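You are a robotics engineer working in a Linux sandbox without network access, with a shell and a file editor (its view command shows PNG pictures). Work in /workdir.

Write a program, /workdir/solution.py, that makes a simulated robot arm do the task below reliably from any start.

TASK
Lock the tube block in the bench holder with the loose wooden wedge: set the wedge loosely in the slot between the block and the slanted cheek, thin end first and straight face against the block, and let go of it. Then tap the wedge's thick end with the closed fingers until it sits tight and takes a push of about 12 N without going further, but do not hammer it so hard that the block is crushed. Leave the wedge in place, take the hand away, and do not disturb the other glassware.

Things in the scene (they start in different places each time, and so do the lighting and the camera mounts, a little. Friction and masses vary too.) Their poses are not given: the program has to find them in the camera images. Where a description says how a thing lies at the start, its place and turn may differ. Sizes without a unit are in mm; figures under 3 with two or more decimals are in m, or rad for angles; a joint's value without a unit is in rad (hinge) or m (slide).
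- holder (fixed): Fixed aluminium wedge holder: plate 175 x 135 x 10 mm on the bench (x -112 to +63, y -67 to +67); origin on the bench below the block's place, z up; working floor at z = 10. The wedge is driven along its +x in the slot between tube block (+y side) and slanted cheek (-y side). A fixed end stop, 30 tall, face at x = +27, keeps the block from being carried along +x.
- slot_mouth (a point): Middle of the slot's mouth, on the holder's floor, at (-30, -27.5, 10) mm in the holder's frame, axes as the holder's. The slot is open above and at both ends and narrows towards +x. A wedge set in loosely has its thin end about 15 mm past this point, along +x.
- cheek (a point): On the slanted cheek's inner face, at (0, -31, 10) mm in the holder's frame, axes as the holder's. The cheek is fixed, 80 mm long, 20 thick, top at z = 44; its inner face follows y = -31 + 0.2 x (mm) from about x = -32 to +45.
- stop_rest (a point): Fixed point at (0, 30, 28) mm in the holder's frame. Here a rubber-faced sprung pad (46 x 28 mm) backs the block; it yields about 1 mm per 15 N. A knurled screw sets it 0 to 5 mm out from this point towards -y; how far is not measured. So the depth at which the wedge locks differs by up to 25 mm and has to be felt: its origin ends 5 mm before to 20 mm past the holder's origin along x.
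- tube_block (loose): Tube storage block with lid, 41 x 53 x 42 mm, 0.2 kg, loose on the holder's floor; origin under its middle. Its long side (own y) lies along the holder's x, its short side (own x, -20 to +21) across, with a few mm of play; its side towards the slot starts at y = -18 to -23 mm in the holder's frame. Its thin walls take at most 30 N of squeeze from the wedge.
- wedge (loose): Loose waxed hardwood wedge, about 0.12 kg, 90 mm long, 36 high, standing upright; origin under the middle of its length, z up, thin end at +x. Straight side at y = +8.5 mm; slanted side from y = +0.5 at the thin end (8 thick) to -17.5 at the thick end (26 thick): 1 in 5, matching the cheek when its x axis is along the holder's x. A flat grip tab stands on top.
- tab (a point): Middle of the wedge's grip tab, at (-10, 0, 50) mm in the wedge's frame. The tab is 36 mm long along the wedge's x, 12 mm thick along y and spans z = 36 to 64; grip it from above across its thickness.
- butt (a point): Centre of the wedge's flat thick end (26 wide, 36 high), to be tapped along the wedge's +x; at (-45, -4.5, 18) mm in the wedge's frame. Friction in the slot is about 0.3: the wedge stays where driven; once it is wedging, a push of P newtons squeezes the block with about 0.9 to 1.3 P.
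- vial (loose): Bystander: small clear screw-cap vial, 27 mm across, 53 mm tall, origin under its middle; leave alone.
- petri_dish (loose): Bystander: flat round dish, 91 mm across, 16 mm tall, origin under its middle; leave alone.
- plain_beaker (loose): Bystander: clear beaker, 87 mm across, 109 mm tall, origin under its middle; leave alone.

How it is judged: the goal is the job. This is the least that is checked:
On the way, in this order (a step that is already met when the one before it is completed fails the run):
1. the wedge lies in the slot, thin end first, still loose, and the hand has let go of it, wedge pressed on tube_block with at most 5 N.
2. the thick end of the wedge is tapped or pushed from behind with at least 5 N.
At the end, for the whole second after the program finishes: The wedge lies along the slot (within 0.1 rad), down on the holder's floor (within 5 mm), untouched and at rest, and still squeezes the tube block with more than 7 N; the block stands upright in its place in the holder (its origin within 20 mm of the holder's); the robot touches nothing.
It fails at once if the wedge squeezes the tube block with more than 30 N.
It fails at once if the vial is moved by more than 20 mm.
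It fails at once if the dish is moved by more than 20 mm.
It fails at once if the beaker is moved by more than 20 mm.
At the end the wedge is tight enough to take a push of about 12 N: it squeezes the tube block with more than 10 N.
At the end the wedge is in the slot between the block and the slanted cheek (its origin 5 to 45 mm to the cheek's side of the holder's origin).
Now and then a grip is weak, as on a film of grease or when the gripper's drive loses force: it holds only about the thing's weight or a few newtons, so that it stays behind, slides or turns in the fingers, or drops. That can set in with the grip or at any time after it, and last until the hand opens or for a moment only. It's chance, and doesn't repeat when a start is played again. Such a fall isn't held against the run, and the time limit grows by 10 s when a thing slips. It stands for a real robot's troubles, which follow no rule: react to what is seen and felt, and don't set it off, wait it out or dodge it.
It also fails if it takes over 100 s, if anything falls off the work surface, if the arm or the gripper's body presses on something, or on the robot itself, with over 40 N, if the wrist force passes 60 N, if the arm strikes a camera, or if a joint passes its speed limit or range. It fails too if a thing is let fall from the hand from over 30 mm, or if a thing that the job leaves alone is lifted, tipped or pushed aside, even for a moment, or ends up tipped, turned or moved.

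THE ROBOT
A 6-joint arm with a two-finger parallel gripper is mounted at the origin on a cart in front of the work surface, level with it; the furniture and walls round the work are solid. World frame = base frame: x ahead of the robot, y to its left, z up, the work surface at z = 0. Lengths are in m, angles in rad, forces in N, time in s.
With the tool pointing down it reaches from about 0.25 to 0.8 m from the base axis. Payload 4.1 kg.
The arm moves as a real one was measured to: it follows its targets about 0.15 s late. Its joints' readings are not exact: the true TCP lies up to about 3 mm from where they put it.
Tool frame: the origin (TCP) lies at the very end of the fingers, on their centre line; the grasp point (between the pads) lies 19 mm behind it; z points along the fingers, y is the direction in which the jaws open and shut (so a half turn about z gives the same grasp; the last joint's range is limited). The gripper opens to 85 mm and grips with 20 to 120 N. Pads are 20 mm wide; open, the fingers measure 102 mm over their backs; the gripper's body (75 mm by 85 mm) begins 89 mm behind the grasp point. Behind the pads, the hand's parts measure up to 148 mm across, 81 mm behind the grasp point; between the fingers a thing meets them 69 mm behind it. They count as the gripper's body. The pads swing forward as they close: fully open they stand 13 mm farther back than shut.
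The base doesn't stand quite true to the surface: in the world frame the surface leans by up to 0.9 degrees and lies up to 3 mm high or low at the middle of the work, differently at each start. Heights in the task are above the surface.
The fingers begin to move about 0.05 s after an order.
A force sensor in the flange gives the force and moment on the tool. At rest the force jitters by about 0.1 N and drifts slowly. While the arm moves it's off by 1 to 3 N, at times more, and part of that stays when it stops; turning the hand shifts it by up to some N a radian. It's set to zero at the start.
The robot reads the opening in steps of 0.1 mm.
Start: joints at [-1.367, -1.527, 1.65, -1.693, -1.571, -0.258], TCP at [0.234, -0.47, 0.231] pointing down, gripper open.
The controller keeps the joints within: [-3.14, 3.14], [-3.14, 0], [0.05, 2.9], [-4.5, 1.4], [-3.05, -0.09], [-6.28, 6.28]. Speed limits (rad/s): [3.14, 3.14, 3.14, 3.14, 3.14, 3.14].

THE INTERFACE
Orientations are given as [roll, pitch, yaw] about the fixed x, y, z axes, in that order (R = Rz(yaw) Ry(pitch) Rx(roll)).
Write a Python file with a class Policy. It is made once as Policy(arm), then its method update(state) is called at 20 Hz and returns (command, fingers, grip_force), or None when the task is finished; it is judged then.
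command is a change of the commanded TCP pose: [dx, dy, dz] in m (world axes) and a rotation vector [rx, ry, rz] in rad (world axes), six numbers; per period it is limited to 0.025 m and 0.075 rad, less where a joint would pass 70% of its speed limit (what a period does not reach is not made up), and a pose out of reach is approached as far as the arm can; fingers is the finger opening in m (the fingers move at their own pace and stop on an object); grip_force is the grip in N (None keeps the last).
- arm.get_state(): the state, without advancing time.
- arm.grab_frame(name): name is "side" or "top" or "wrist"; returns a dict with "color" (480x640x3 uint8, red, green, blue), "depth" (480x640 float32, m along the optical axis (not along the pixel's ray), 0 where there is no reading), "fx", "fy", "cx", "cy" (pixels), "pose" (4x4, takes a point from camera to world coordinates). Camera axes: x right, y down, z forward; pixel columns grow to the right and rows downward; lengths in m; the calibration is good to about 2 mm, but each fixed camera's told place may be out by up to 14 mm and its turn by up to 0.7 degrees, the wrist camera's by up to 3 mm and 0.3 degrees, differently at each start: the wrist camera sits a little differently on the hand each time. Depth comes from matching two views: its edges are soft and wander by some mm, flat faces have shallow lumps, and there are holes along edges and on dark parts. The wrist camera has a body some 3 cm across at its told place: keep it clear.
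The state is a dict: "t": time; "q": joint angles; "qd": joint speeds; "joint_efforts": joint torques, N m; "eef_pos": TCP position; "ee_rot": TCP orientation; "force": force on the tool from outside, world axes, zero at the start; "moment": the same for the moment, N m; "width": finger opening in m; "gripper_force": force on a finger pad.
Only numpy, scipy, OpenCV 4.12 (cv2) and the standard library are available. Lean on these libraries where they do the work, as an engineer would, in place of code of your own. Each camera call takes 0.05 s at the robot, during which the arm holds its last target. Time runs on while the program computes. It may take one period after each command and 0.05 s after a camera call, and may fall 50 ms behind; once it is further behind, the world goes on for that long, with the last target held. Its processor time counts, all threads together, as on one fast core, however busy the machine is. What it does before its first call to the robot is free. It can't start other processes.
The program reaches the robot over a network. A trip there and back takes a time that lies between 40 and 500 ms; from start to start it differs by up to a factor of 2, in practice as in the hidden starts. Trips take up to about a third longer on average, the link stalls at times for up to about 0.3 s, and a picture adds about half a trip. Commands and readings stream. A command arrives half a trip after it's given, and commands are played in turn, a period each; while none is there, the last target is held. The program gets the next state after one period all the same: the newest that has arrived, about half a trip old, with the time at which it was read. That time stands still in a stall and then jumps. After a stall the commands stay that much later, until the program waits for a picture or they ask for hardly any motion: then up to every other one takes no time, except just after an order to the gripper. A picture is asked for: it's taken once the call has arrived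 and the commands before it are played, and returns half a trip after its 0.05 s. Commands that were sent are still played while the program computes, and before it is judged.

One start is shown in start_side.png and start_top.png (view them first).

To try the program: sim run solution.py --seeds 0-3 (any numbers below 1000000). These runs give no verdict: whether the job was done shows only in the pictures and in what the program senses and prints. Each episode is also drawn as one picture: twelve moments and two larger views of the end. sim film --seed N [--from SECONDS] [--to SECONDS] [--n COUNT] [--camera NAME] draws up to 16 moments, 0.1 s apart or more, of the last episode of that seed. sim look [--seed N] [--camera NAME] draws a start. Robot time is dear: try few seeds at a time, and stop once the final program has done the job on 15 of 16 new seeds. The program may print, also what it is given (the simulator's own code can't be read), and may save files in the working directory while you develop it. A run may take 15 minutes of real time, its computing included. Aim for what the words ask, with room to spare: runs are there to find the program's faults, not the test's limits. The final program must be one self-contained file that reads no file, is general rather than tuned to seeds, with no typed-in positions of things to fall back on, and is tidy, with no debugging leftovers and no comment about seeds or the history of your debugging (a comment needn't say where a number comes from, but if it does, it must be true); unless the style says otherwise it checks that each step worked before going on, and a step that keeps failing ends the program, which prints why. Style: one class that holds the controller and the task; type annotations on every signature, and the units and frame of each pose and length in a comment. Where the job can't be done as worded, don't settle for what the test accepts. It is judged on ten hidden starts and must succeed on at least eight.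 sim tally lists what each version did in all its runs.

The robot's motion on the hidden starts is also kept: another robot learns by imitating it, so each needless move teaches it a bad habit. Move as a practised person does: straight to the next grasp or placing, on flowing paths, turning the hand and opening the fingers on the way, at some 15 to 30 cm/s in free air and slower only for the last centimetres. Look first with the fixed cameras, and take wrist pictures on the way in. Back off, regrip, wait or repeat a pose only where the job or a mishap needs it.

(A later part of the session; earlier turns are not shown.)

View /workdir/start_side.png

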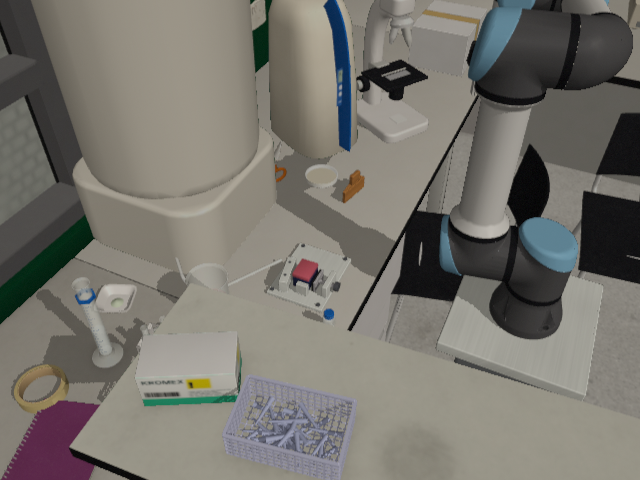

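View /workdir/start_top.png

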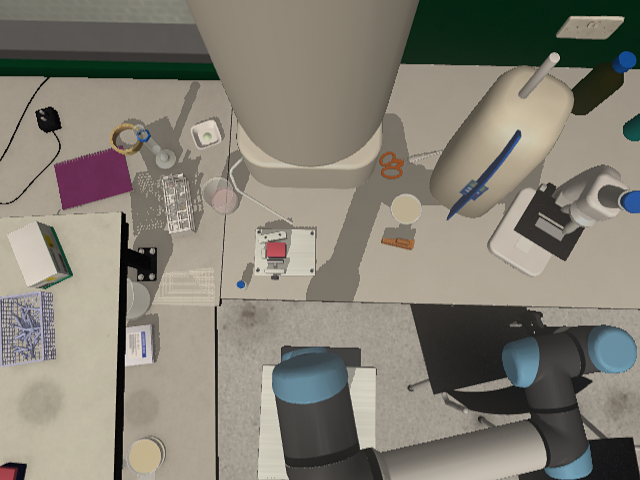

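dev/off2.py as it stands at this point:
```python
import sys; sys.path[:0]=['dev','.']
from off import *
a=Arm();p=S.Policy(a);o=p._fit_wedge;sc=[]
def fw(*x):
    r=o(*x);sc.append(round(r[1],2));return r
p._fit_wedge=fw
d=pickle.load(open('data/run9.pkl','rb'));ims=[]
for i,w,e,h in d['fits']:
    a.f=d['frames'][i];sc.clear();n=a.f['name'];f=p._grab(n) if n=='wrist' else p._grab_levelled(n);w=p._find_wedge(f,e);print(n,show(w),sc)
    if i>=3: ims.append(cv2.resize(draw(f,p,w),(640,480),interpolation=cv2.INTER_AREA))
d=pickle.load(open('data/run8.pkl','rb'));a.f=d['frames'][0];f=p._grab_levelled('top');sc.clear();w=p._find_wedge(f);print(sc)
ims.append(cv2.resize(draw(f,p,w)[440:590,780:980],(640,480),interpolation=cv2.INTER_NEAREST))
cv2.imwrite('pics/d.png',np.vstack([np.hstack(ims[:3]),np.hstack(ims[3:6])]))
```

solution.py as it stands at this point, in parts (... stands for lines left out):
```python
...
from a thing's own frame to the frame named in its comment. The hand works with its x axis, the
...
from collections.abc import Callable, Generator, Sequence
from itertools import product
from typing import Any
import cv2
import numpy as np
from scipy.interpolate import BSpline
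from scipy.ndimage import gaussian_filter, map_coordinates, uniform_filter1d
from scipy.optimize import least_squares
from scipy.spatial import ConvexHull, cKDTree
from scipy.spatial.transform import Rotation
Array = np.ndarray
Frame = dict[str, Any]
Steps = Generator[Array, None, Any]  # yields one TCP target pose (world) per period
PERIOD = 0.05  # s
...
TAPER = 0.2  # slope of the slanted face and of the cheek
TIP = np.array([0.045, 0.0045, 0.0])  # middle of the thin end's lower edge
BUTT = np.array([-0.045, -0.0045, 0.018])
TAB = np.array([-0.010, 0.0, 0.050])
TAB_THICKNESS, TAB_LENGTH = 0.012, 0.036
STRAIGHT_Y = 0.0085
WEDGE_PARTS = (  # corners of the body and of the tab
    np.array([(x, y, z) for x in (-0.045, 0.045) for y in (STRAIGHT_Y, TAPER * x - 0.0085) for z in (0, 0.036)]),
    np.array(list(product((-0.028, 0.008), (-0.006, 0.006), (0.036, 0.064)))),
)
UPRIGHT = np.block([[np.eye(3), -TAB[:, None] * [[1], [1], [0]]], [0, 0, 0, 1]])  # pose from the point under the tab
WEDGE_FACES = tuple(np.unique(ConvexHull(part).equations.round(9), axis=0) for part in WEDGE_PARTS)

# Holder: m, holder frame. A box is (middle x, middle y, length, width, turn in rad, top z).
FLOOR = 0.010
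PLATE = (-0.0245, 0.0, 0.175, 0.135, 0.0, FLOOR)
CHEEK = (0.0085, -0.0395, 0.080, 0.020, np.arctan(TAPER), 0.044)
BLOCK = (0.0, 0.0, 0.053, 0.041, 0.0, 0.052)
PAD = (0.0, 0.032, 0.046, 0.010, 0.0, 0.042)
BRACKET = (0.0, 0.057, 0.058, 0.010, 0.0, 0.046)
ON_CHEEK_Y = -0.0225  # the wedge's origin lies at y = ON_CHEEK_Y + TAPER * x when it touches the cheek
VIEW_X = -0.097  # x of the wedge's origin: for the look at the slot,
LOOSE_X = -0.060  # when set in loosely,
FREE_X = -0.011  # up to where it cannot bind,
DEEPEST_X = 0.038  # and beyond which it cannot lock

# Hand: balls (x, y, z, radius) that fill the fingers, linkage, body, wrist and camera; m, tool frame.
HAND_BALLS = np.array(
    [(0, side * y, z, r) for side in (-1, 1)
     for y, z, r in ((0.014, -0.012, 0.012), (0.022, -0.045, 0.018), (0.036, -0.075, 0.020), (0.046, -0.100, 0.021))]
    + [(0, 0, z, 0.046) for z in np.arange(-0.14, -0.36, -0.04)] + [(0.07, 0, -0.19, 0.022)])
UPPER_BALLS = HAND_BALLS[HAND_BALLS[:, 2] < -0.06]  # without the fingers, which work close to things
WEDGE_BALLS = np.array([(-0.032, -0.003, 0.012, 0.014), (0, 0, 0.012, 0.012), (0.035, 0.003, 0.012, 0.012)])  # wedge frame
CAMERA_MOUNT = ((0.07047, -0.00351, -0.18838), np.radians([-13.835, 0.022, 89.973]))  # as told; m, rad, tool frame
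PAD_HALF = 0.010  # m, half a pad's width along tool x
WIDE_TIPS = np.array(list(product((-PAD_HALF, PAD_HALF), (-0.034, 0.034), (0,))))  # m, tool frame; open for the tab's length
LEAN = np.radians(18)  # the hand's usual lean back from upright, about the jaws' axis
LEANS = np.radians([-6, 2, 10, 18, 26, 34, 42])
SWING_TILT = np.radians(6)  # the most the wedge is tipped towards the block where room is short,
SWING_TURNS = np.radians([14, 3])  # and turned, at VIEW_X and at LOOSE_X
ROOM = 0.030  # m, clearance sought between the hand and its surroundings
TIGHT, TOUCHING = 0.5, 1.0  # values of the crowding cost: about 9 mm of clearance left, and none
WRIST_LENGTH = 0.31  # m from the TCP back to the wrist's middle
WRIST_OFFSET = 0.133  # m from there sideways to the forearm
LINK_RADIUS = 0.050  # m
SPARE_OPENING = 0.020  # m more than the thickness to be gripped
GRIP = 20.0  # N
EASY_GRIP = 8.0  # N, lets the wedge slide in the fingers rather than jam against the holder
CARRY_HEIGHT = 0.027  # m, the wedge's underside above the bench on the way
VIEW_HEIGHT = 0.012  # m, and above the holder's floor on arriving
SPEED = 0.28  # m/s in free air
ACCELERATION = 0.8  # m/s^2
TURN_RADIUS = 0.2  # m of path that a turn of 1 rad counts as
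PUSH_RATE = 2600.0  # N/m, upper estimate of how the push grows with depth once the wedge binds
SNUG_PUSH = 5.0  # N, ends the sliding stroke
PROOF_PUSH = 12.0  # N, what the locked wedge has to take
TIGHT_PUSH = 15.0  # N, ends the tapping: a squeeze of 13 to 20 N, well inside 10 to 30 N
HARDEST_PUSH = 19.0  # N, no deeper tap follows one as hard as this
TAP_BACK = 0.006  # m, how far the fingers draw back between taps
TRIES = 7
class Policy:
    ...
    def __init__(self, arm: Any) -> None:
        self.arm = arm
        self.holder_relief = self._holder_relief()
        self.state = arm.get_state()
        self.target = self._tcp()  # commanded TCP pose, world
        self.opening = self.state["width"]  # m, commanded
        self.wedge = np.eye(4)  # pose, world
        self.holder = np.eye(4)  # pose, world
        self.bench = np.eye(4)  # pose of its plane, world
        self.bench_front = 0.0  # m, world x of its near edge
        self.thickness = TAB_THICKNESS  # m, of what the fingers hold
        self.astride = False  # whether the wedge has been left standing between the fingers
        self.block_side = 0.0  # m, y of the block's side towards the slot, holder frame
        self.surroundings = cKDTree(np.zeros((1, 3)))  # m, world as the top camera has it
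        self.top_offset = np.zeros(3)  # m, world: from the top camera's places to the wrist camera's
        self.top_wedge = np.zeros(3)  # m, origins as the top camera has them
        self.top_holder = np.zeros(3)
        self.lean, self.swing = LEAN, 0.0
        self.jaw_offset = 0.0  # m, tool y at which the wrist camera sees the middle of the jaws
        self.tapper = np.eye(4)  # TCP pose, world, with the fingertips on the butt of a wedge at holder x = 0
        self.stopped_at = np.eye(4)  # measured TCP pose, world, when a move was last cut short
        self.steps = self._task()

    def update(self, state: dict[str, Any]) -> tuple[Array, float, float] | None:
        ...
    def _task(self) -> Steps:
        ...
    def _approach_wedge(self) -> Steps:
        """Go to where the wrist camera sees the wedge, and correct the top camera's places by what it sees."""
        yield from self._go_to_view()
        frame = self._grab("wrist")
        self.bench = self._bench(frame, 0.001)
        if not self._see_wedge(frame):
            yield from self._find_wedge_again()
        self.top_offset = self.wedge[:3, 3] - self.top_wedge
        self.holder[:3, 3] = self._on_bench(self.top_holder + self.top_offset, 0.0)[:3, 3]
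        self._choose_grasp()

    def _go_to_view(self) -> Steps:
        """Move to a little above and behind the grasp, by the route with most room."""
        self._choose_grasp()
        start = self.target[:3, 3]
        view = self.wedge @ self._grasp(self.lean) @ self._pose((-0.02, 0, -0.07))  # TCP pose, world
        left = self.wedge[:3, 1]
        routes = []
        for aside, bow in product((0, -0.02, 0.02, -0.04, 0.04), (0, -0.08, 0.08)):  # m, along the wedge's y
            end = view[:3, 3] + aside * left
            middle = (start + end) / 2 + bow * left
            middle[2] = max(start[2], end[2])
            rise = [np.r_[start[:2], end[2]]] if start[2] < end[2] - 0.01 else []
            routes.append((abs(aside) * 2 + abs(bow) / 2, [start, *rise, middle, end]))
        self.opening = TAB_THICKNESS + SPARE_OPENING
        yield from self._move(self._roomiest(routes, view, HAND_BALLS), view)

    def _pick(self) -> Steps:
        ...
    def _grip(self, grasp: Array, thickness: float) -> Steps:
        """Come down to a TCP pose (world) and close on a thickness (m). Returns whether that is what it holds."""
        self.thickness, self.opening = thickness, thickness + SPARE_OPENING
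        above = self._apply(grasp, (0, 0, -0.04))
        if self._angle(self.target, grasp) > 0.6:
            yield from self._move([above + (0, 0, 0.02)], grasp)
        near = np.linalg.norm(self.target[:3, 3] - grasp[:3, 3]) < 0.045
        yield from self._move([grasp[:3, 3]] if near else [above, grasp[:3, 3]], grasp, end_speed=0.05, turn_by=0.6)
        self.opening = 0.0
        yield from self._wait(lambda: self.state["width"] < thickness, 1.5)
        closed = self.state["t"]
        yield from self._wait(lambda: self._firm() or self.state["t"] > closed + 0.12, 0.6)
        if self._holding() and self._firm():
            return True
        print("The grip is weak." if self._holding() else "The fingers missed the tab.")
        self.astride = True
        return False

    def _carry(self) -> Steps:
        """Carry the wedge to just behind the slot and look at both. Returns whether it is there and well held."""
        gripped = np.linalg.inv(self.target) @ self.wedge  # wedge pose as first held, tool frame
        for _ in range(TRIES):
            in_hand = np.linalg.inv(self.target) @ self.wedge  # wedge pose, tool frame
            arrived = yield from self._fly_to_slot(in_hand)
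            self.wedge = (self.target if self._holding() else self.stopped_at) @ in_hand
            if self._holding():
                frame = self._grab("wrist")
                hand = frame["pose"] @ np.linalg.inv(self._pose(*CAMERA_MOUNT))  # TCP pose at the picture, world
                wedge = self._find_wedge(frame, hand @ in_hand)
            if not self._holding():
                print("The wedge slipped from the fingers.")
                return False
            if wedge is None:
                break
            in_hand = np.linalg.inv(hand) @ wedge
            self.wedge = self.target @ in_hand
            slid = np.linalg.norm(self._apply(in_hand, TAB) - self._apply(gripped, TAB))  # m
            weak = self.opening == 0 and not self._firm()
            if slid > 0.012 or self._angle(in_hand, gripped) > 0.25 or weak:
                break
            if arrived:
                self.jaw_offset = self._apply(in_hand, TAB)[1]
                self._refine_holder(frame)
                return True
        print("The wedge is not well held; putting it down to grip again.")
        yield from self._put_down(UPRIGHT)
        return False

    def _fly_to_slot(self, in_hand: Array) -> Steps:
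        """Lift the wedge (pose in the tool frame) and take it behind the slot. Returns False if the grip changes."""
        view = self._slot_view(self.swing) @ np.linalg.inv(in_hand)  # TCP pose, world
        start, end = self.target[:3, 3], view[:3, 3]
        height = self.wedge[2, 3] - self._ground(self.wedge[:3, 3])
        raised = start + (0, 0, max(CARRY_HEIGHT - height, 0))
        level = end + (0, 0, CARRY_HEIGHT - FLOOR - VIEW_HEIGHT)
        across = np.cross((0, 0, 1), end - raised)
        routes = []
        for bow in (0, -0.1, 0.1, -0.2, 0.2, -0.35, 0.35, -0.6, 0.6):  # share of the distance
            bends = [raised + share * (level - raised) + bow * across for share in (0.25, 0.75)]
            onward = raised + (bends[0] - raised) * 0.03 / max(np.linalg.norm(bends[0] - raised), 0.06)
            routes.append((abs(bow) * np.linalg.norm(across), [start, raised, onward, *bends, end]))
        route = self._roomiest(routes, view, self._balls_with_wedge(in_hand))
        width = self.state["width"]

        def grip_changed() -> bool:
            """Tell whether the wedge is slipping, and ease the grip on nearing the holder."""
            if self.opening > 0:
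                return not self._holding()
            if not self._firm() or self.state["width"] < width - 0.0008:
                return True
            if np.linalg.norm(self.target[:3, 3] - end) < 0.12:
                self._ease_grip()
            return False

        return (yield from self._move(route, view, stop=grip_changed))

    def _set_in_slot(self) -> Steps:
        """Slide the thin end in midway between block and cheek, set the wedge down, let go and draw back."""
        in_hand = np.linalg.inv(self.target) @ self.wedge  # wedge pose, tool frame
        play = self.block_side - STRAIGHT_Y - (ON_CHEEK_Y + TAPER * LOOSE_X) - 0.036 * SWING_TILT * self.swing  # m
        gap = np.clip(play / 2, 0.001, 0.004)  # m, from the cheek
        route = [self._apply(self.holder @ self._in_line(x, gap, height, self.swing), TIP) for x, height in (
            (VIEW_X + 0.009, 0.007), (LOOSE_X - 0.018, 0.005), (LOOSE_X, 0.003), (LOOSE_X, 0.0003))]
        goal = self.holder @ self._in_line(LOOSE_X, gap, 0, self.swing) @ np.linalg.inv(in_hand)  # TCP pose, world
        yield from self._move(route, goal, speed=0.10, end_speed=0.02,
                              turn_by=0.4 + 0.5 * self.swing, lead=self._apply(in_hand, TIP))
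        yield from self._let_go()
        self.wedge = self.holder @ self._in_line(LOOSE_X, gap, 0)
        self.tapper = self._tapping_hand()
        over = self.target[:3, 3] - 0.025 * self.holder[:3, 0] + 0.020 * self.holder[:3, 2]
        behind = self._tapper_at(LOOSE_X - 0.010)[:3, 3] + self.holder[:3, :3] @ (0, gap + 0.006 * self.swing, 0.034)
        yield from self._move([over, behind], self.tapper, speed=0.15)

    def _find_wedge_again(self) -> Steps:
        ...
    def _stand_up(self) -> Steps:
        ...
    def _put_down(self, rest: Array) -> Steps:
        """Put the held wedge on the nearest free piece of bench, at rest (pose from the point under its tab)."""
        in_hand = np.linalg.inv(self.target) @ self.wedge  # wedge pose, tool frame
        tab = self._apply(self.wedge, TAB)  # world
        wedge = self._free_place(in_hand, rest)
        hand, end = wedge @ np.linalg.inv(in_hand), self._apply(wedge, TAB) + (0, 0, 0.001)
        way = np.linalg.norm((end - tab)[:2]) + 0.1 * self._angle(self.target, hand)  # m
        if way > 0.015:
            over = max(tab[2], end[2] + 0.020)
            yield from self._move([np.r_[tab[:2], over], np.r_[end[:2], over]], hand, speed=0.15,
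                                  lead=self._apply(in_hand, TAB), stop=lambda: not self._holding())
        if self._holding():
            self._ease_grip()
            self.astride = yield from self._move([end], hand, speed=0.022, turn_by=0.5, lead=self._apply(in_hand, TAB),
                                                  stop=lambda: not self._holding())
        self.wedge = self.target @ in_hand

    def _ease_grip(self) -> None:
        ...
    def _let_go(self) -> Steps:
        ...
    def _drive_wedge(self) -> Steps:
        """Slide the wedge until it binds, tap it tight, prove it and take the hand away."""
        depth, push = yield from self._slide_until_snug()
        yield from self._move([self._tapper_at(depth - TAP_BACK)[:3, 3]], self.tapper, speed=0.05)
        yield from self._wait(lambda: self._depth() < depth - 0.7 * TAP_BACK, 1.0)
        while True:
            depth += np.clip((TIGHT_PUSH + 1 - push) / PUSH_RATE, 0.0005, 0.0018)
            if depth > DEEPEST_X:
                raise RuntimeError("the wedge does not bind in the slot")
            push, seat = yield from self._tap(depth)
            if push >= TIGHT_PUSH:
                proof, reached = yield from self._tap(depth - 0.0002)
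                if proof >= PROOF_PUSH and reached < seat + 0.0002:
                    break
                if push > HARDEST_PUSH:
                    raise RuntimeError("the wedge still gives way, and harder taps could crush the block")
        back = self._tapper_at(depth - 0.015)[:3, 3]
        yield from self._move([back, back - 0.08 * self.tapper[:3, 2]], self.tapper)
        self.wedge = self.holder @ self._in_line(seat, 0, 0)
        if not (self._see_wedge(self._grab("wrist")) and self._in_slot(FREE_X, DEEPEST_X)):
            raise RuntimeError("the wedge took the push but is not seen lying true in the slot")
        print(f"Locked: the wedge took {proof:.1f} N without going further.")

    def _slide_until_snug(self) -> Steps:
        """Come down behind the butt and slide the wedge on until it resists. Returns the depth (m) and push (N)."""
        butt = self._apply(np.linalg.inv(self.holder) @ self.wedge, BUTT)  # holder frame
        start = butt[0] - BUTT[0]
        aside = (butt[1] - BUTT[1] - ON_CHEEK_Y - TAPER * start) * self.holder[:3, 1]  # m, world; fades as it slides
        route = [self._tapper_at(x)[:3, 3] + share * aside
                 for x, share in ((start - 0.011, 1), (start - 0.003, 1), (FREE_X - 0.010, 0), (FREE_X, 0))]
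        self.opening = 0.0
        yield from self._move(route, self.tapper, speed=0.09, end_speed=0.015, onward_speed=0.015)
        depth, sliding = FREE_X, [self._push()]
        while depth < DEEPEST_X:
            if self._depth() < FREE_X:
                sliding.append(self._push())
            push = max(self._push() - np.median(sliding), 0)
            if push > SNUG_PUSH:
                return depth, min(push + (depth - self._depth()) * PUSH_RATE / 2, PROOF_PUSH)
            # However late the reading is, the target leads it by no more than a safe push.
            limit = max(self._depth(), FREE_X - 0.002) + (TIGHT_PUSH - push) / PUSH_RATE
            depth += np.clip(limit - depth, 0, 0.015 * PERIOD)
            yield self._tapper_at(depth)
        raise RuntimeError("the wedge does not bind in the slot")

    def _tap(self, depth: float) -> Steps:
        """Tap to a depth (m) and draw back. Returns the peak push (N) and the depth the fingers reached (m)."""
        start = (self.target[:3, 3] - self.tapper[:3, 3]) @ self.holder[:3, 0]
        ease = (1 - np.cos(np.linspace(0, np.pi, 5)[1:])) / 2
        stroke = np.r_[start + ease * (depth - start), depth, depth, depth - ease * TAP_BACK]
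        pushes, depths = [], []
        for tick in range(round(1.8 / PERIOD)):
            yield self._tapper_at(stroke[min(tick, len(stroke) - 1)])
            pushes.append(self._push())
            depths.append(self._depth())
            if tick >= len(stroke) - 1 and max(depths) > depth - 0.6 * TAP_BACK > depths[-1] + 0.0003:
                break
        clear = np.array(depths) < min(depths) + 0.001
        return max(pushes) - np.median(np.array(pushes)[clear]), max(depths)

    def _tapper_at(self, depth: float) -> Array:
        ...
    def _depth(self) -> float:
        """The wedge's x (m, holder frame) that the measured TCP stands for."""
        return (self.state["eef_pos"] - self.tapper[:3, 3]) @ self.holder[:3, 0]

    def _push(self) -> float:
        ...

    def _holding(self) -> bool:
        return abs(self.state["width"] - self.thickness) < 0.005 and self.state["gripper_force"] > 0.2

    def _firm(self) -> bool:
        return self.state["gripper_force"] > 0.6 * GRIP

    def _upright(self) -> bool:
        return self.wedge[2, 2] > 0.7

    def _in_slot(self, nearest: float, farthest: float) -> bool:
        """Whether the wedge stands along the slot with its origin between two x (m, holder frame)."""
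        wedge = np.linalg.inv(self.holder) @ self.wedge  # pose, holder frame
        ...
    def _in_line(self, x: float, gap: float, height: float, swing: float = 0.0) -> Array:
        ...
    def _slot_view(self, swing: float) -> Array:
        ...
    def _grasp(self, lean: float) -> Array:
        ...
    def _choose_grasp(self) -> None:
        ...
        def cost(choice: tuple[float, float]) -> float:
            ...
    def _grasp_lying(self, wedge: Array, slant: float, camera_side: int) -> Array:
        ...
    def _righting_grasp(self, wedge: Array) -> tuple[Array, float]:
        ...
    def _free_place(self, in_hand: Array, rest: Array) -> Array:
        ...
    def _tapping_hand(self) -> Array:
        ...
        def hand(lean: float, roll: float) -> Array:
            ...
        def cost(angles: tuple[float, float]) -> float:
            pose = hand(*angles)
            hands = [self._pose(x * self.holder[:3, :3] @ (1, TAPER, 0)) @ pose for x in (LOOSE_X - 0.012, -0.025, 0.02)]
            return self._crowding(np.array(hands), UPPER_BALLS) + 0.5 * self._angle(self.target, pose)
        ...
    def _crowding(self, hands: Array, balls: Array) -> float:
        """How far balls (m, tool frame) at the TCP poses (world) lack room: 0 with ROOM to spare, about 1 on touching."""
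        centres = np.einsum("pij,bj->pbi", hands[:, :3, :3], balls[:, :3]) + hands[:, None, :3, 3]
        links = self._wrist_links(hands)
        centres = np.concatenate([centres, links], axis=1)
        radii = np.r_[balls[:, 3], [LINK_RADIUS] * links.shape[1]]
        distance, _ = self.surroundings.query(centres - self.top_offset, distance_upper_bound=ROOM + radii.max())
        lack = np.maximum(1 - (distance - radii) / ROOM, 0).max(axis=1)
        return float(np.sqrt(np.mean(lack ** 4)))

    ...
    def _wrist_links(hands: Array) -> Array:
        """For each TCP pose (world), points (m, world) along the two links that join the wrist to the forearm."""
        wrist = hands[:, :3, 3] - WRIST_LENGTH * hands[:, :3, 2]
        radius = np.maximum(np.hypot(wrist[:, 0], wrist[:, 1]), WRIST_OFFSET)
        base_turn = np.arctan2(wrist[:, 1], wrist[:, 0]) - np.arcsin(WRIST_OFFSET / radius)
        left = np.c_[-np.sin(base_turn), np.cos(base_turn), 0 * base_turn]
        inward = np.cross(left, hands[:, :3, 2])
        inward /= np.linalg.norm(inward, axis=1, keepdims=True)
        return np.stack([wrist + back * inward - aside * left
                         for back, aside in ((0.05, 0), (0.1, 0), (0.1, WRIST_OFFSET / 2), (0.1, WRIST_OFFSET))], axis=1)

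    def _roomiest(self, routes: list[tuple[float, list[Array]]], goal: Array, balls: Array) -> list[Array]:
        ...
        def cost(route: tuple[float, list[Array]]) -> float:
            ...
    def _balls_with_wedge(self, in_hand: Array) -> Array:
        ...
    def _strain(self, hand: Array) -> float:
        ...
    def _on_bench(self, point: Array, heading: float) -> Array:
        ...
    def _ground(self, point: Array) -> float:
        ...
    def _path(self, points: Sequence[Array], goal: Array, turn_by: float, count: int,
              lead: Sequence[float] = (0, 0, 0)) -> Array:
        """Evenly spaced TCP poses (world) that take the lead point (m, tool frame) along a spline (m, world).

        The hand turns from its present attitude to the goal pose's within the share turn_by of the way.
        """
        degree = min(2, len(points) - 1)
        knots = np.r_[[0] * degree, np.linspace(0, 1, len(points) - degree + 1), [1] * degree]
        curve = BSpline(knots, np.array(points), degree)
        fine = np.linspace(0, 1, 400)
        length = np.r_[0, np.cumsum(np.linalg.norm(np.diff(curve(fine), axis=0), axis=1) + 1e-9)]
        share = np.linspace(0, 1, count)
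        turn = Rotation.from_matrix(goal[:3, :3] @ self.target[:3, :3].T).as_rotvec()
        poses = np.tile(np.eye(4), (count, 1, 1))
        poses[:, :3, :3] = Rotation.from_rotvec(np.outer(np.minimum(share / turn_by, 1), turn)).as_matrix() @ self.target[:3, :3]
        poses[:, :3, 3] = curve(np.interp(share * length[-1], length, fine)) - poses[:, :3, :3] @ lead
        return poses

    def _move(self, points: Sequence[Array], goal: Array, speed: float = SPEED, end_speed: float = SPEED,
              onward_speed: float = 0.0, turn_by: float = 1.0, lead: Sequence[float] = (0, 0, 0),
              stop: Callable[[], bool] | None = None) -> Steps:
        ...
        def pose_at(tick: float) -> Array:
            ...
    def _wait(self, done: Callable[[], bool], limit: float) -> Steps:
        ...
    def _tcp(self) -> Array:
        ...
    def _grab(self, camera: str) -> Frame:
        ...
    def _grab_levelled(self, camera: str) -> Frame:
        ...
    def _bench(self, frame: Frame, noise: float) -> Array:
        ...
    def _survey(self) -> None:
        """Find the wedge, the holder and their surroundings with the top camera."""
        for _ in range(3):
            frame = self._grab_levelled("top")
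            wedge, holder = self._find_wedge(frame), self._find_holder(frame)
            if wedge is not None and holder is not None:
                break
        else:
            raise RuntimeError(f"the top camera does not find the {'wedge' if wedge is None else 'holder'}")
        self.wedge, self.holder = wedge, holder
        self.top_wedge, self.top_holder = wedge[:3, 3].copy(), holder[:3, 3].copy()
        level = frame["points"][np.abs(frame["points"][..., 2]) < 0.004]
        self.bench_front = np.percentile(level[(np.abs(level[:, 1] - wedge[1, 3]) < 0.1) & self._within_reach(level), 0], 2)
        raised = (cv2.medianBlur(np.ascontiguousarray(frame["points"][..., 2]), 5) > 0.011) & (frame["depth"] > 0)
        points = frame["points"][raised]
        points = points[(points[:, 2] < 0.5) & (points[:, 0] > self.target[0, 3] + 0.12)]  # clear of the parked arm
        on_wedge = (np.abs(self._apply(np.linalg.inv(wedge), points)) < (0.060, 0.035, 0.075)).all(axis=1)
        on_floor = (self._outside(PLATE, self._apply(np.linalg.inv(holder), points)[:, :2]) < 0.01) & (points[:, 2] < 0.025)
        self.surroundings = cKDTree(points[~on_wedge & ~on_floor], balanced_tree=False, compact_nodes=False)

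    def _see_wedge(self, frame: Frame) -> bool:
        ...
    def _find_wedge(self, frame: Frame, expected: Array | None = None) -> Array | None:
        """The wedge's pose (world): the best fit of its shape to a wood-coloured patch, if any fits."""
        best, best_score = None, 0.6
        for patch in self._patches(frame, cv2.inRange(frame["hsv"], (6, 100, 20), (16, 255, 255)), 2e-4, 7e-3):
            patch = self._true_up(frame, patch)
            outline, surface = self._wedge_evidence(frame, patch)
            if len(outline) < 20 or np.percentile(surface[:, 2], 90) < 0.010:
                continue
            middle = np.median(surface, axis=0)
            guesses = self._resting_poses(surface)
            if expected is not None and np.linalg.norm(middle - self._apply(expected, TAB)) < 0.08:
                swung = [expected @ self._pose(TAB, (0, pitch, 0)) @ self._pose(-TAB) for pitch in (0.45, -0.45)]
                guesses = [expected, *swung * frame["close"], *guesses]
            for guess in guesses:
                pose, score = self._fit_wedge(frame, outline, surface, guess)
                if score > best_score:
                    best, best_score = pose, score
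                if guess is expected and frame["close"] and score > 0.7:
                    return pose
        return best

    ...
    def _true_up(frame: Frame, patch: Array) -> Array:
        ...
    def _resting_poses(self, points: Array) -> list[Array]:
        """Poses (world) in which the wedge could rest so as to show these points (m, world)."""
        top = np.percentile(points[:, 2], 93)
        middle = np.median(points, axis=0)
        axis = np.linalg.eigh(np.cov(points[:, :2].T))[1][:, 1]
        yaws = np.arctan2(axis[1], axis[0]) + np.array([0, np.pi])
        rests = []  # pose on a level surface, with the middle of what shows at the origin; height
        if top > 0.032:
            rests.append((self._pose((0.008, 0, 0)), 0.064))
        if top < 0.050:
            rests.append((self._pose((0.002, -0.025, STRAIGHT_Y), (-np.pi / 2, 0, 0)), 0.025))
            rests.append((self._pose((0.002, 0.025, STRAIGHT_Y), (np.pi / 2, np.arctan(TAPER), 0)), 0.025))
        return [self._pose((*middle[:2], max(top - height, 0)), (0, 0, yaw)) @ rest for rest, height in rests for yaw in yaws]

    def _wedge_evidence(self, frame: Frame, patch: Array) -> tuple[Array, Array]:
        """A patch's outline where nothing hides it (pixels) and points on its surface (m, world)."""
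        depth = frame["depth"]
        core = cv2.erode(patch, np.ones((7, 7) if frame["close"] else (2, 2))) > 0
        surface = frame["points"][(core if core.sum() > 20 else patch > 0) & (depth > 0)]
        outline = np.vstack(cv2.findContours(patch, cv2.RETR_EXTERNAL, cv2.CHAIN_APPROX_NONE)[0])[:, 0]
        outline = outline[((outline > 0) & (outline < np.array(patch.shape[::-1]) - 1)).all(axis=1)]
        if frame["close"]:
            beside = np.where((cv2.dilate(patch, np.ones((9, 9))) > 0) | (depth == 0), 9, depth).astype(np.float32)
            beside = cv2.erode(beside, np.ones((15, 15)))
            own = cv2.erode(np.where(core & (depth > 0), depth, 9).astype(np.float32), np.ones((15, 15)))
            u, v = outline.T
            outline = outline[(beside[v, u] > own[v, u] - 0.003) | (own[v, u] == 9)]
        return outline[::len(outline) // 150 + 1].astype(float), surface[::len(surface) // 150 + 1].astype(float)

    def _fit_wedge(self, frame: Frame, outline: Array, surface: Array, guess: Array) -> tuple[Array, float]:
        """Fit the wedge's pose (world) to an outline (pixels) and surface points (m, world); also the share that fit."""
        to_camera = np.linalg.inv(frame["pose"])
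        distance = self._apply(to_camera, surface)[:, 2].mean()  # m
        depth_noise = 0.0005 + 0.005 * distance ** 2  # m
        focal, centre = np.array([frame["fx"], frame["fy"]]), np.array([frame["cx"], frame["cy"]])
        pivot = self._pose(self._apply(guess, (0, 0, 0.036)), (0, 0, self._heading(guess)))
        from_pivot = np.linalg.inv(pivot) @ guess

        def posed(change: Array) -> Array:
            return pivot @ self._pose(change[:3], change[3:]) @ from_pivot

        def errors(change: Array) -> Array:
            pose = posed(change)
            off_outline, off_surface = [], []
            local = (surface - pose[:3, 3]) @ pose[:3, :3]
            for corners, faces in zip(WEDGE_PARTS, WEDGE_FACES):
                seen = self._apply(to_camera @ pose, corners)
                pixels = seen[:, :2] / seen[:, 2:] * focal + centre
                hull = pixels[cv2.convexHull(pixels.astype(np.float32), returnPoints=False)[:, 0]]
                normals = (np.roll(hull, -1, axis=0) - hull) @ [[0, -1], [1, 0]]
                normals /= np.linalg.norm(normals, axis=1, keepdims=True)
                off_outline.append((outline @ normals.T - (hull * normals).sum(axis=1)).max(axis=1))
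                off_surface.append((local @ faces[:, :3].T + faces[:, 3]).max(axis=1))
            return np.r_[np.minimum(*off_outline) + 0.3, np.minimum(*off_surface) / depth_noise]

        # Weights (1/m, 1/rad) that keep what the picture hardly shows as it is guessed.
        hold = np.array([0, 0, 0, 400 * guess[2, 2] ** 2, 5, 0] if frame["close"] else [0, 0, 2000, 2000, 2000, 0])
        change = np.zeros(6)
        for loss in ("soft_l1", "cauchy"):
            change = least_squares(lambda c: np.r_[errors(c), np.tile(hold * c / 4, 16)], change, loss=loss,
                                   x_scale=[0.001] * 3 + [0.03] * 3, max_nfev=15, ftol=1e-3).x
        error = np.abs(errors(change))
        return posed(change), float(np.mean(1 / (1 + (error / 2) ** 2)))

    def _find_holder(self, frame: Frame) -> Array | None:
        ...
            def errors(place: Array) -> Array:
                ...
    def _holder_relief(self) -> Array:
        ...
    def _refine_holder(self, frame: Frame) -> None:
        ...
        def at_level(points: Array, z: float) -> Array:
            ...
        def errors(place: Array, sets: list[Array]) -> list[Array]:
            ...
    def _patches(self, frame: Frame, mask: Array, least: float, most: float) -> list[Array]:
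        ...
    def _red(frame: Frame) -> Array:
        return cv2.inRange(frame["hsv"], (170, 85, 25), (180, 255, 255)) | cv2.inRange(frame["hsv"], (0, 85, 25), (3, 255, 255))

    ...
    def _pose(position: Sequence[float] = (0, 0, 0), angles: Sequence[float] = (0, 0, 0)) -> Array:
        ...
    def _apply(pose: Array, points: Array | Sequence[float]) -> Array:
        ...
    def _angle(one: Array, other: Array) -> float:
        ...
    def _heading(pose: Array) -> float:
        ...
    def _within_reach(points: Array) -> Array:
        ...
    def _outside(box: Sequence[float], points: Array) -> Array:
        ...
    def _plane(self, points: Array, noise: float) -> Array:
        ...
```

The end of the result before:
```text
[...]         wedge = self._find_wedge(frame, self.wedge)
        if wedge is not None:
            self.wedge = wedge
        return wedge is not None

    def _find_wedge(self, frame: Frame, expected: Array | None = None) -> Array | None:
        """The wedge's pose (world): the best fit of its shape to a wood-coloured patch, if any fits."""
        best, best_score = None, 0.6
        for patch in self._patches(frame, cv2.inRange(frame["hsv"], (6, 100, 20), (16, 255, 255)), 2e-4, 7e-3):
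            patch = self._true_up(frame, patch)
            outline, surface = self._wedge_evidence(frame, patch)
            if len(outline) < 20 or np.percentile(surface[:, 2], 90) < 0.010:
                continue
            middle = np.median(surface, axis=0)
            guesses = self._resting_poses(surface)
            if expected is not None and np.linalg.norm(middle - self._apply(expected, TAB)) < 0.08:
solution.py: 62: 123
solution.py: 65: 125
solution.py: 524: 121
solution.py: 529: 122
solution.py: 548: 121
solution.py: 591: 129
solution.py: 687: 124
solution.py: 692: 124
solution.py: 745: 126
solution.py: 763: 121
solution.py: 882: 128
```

```bash
cd /workdir; python3 - <<'E'
exec(open('dev/ed.py').read())
rep('''        above = self._apply(grasp, (0, 0, -0.04))
        if self._angle(self.target, grasp) > 0.6:
            yield from self._move([above + (0, 0, 0.02)], grasp)
        near = np.linalg.norm(self.target[:3, 3] - grasp[:3, 3]) < 0.045
        yield from self._move([grasp[:3, 3]] if near else [above, grasp[:3, 3]], grasp, end_speed=0.05, turn_by=0.6)
''','''        route = self._apply(grasp, [(0, 0, -0.045), (0, 0, -0.010), (0, 0, 0)])  # m, world
        if self._angle(self.target, grasp) > 0.6:
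            yield from self._move([route[0] + (0, 0, 0.02)], grasp)
        elif np.linalg.norm(self.target[:3, 3] - route[-1]) < 0.045:
            route = route[-1:]
        yield from self._move(route, grasp, end_speed=0.05, turn_by=0.6)
''')
rep('''        print("The wedge is not well held; putting it down to grip again.")
        yield from self._put_down(UPRIGHT)
''','''        print("The wedge is not well held; putting it down to grip again.")
        self.astride = self.wedge[2, 2] > np.cos(0.06) and self._height() < 0.002
        if not self.astride:
            yield from self._put_down(UPRIGHT)
''')
rep('''        height = self.wedge[2, 3] - self._ground(self.wedge[:3, 3])
        raised = start + (0, 0, max(CARRY_HEIGHT - height, 0))
''','''        raised = start + (0, 0, max(CARRY_HEIGHT - self._height(), 0))
''')
rep("    def _upright(",'''    def _height(self) -> float:
        """How far (m) the wedge's origin is above the bench or floor under it."""
        return self.wedge[2, 3] - self._ground(self.wedge[:3, 3])

    def _upright(''')
rep("start, end = self.target[:3, 3], view[:3, 3]","start, end = self.target[:3, 3], view[:3, 3]  # m, world, as are the route's points")
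rep("        start = self.target[:3, 3]\n        view","        start = self.target[:3, 3]  # m, world, as are the route's points\n        view")
rep('''        over = self.target[:3, 3] - 0.025''','''        # Off the tab and back to above the place behind the butt; m, world.
        over = self.target[:3, 3] - 0.025''')
rep('''        route = [self._apply(self.holder @ self._in_line(x, gap''','''        # The thin end's way; m, world.
        route = [self._apply(self.holder @ self._in_line(x, gap''')
rep("back = self._tapper_at(depth - 0.015)[:3, 3]","back = self._tapper_at(depth - 0.015)[:3, 3]  # m, world")
rep("        start = butt[0] - BUTT[0]\n","        start = butt[0] - BUTT[0]  # m, depth\n")
rep("@ self.holder[:3, 0]\n        ease","@ self.holder[:3, 0]  # m, depth\n        ease")
rep('''prove it and take the hand away."""''','''prove it and take the hand away.

        A depth (m) is the holder x to which the fingers would drive the wedge's origin if the arm did not yield.
        """''')
rep('''self._apply(wedge, TAB) + (0, 0, 0.001)\n''','''self._apply(wedge, TAB) + (0, 0, 0.001)  # TCP pose, tab (m); world\n''')
rep("        wedge = self._free_place(in_hand, rest)\n","        wedge = self._free_place(in_hand, rest)  # pose, world\n")
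rep('''            self.astride = yield from self._move([end], hand, speed=0.022, turn_by=0.5, lead=self._apply(in_hand, TAB),
                                                  stop''','''            self.astride = yield from self._move([end], hand, speed=0.022, turn_by=0.5, lead=self._apply(in_hand, TAB),
                                                 stop''')
rep('''            frame = self._grab("wrist")
            if self._see_wedge(frame):
                self._choose''','''            if self._see_wedge(self._grab("wrist")):
                self._choose''')
rep("UPRIGHT = np.block([[np.eye(3), -TAB[:, None] * [[1], [1], [0]]], [0, 0, 0, 1]])  # pose from the point under the tab\n","UPRIGHT = np.eye(4)  # the standing wedge's pose, seen from the point on the bench under its tab\nUPRIGHT[0, 3] = -TAB[0]\n")
rep("WEDGE_BALLS = np.array([(-0.032, -0.003, 0.012, 0.014), (0, 0, 0.012, 0.012), (0.035, 0.003, 0.012, 0.012)])  # wedge frame\n","")
rep("WEDGE_FACES =","# Balls (x, y, z, radius) along its underside, for keeping it clear of things.\nWEDGE_BALLS = np.array([(-0.032, -0.003, 0.012, 0.014), (0, 0, 0.012, 0.012), (0.035, 0.003, 0.012, 0.012)])\nWEDGE_FACES =")
i=s.index("WEDGE_FACES =");j=s.index("\n",i)+1;l=s[i:j];s=s[:i]+s[j:];rep("UPRIGHT = np.eye(4)",l+"UPRIGHT = np.eye(4)")
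rep("WIDE_TIPS = np.array(list(product((-PAD_HALF, PAD_HALF), (-0.034, 0.034), (0,))))  # m, tool frame; open for the tab's length","# Corners of the fingertips when open for the tab's length; m, tool frame.\nWIDE_TIPS = np.array(list(product((-PAD_HALF, PAD_HALF), (-0.034, 0.034), (0,))))")
rep("  # up to where it cannot bind,","  # up to which it cannot bind,")
rep("DEEPEST_X = 0.038  # and beyond which it cannot lock","DEEPEST_X = 0.038  # and the deepest it is driven for, allowing for the arm's give")
rep("        self.top_wedge = np.zeros(3)  # m, origins as the top camera has them\n        self.top_holder = np.zeros(3)\n        self.lean, self.swing = LEAN, 0.0\n","        self.top_wedge = np.zeros(3)  # m, world: the wedge's origin as the top camera has it\n        self.top_holder = np.zeros(3)  # m, world: the holder's, likewise\n        self.lean = LEAN  # rad, of the hand on the tab\n        self.swing = 0.0  # 0 to 1, see _in_line\n")
rep('''            hands = [self._pose(x * self.holder[:3, :3] @ (1, TAPER, 0)) @ pose for x in (LOOSE_X - 0.012, -0.025, 0.02)]
''','''            line = self.holder[:3, :3] @ (1, TAPER, 0)  # along the cheek, world
            hands = [self._pose(x * line) @ pose for x in (LOOSE_X - 0.012, -0.025, 0.02)]
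''')
rep("lack room: 0 with ROOM to spare, about 1 on touching.","lack room: 0 with ROOM to spare, 1 on touching.")
rep('''        return np.stack([wrist + back * inward - aside * left
                         for back, aside in ((0.05, 0), (0.1, 0), (0.1, WRIST_OFFSET / 2), (0.1, WRIST_OFFSET))], axis=1)
''','''        places = ((0.05, 0), (0.1, 0), (0.1, WRIST_OFFSET / 2), (0.1, WRIST_OFFSET))  # m from the wrist: inward, aside
        return np.stack([wrist + back * inward - aside * left for back, aside in places], axis=1)
''')
rep('''        poses[:, :3, :3] = Rotation.from_rotvec(np.outer(np.minimum(share / turn_by, 1), turn)).as_matrix() @ self.target[:3, :3]
''','''        turned = Rotation.from_rotvec(np.outer(np.minimum(share / turn_by, 1), turn))
        poses[:, :3, :3] = turned.as_matrix() @ self.target[:3, :3]
''')
rep('''        level = frame["points"][np.abs(frame["points"][..., 2]) < 0.004]
        self.bench_front = np.percentile(level[(np.abs(level[:, 1] - wedge[1, 3]) < 0.1) & self._within_reach(level), 0], 2)
''','''        level = frame["points"][(np.abs(frame["points"][..., 2]) < 0.004) & self._within_reach(frame["points"])]
        self.bench_front = np.percentile(level[np.abs(level[:, 1] - wedge[1, 3]) < 0.1, 0], 2)
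''')
rep('''        on_floor = (self._outside(PLATE, self._apply(np.linalg.inv(holder), points)[:, :2]) < 0.01) & (points[:, 2] < 0.025)
''','''        over_plate = self._outside(PLATE, self._apply(np.linalg.inv(holder), points)[:, :2]) < 0.01
        on_floor = over_plate & (points[:, 2] < 0.025)
''')
rep('''        return [self._pose((*middle[:2], max(top - height, 0)), (0, 0, yaw)) @ rest for rest, height in rests for yaw in yaws]''','''        return [self._pose((*middle[:2], max(top - height, 0)), (0, 0, yaw)) @ rest
                for rest, height in rests for yaw in yaws]''')
rep("and surface points (m, world); also the share that fit.","and surface points (m, world); score it 0 to 1.")
rep('''        return cv2.inRange(frame["hsv"], (170, 85, 25), (180, 255, 255)) | cv2.inRange(frame["hsv"], (0, 85, 25), (3, 255, 255))''','''        """Mask of the pixels coloured like the block's lid."""
        hsv = frame["hsv"]
        return cv2.inRange(hsv, (170, 85, 25), (180, 255, 255)) | cv2.inRange(hsv, (0, 85, 25), (3, 255, 255))''')
rep('''                swung = [expected @ self._pose(TAB, (0, pitch, 0)) @ self._pose(-TAB) for pitch in (0.45, -0.45)]
                guesses = [expected, *swung * frame["close"], *guesses]
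''','''                pitches = (0.45, -0.45) if frame["close"] else ()  # rad, as it may have turned in the fingers
                turned = [expected @ self._pose(TAB, (0, pitch, 0)) @ self._pose(-TAB) for pitch in pitches]
                guesses = [expected, *turned, *guesses]
''')
rep('''            beside = np.where((cv2.dilate(patch, np.ones((9, 9))) > 0) | (depth == 0), 9, depth).astype(np.float32)
''','''            # An edge is a hidden one where the nearest depth beside the patch is less than the patch's own.
            far = 9.0  # m, stands for no reading
            beside = np.where((cv2.dilate(patch, np.ones((9, 9))) > 0) | (depth == 0), far, depth).astype(np.float32)
''')
rep("depth, 9).astype","depth, far).astype");rep("own[v, u] == 9)","own[v, u] == far)")
rep('''as it is guessed.
''','''as it is guessed. Each is split
        # into many small terms, so that the robust loss does not write it off as an outlier.
''')
save()
E
awk 'length>120{print FNR": "length}' solution.py; python3 dev/off2.py | head -4; sim run solution.py --seeds 200-207
```

```text
top [ 533.6 -387.8   -0.1] [-0. -0. 62.] [0.97, 0.88]
wrist [ 519.6 -396.3   -6.4] [-0.2 -0.6 62.4] [0.86]
wrist [476.7 -73.   15. ] [-0.1 24.6 81.2] [0.8]
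wrist [469.4 -84.9   4.7] [-90.2  -0.3  82.4] [0.25, 0.28, 0.55, 0.86, 0.28, 0.46, 0.59]
seed 200: ran (17.8 s, 0.09 s of it while the program computed)
  peaks (forces smoothed over 0.04 s; joint_speed as a share of its limit): {'wrist_N': 15.14, 'joint_speed': 0.4}
  printed:
    Locked: the wedge took 15.3 N without going further.
seed 201: ran (18.07 s, 0.08 s of it while the program computed)
  peaks (forces smoothed over 0.04 s; joint_speed as a share of its limit): {'wrist_N': 15.22, 'joint_speed': 0.38}
  printed:
    Locked: the wedge took 15.4 N without going further.
seed 202: ran (18.53 s, 0.17 s of it while the program computed)
  peaks (forces smoothed over 0.04 s; joint_speed as a share of its limit): {'wrist_N': 14.76, 'joint_speed': 0.39}
  printed:
    Locked: the wedge took 14.5 N without going further.
seed 203: ran (15.51 s, 0.09 s of it while the program computed)
  peaks (forces smoothed over 0.04 s; joint_speed as a share of its limit): {'wrist_N': 15.13, 'joint_speed': 0.32}
  printed:
    Locked: the wedge took 15.3 N without going further.
seed 204: ran (15.36 s, 0.08 s of it while the program computed)
  peaks (forces smoothed over 0.04 s; joint_speed as a share of its limit): {'wrist_N': 14.95, 'joint_speed': 0.32}
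  printed:
    Locked: the wedge took 15.0 N without going further.
seed 205: ran (17.9 s, 0.07 s of it while the program computed)
  peaks (forces smoothed over 0.04 s; joint_speed as a share of its limit): {'wrist_N': 15.28, 'joint_speed': 0.32}
  printed:
    Locked: the wedge took 15.3 N without going further.
seed 206: ran (17.37 s, 0.21 s of it while the program computed)
  peaks (forces smoothed over 0.04 s; joint_speed as a share of its limit): {'wrist_N': 15.19, 'joint_speed': 0.37}
  printed:
    Locked: the wedge took 15.7 N without going further.
seed 207: ran (16.67 s, 0.09 s of it while the program computed)
  peaks (forces smoothed over 0.04 s; joint_speed as a share of its limit): {'wrist_N': 14.5, 'joint_speed': 0.38}
  printed:
    Locked: the wedge took 14.1 N without going further.
seed 200 drawn, picture: /workdir/pics/film_37_200.png
seed 201 drawn, picture: /workdir/pics/film_37_201.png
seed 202 drawn, picture: /workdir/pics/film_37_202.png
seed 203 drawn, picture: /workdir/pics/film_37_203.png
seed 204 drawn, picture: /workdir/pics/film_37_204.png
seed 205 drawn, picture: /workdir/pics/film_37_205.png
seed 206 drawn, picture: /workdir/pics/film_37_206.png
seed 207 drawn, picture: /workdir/pics/film_37_207.png
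8 run
```

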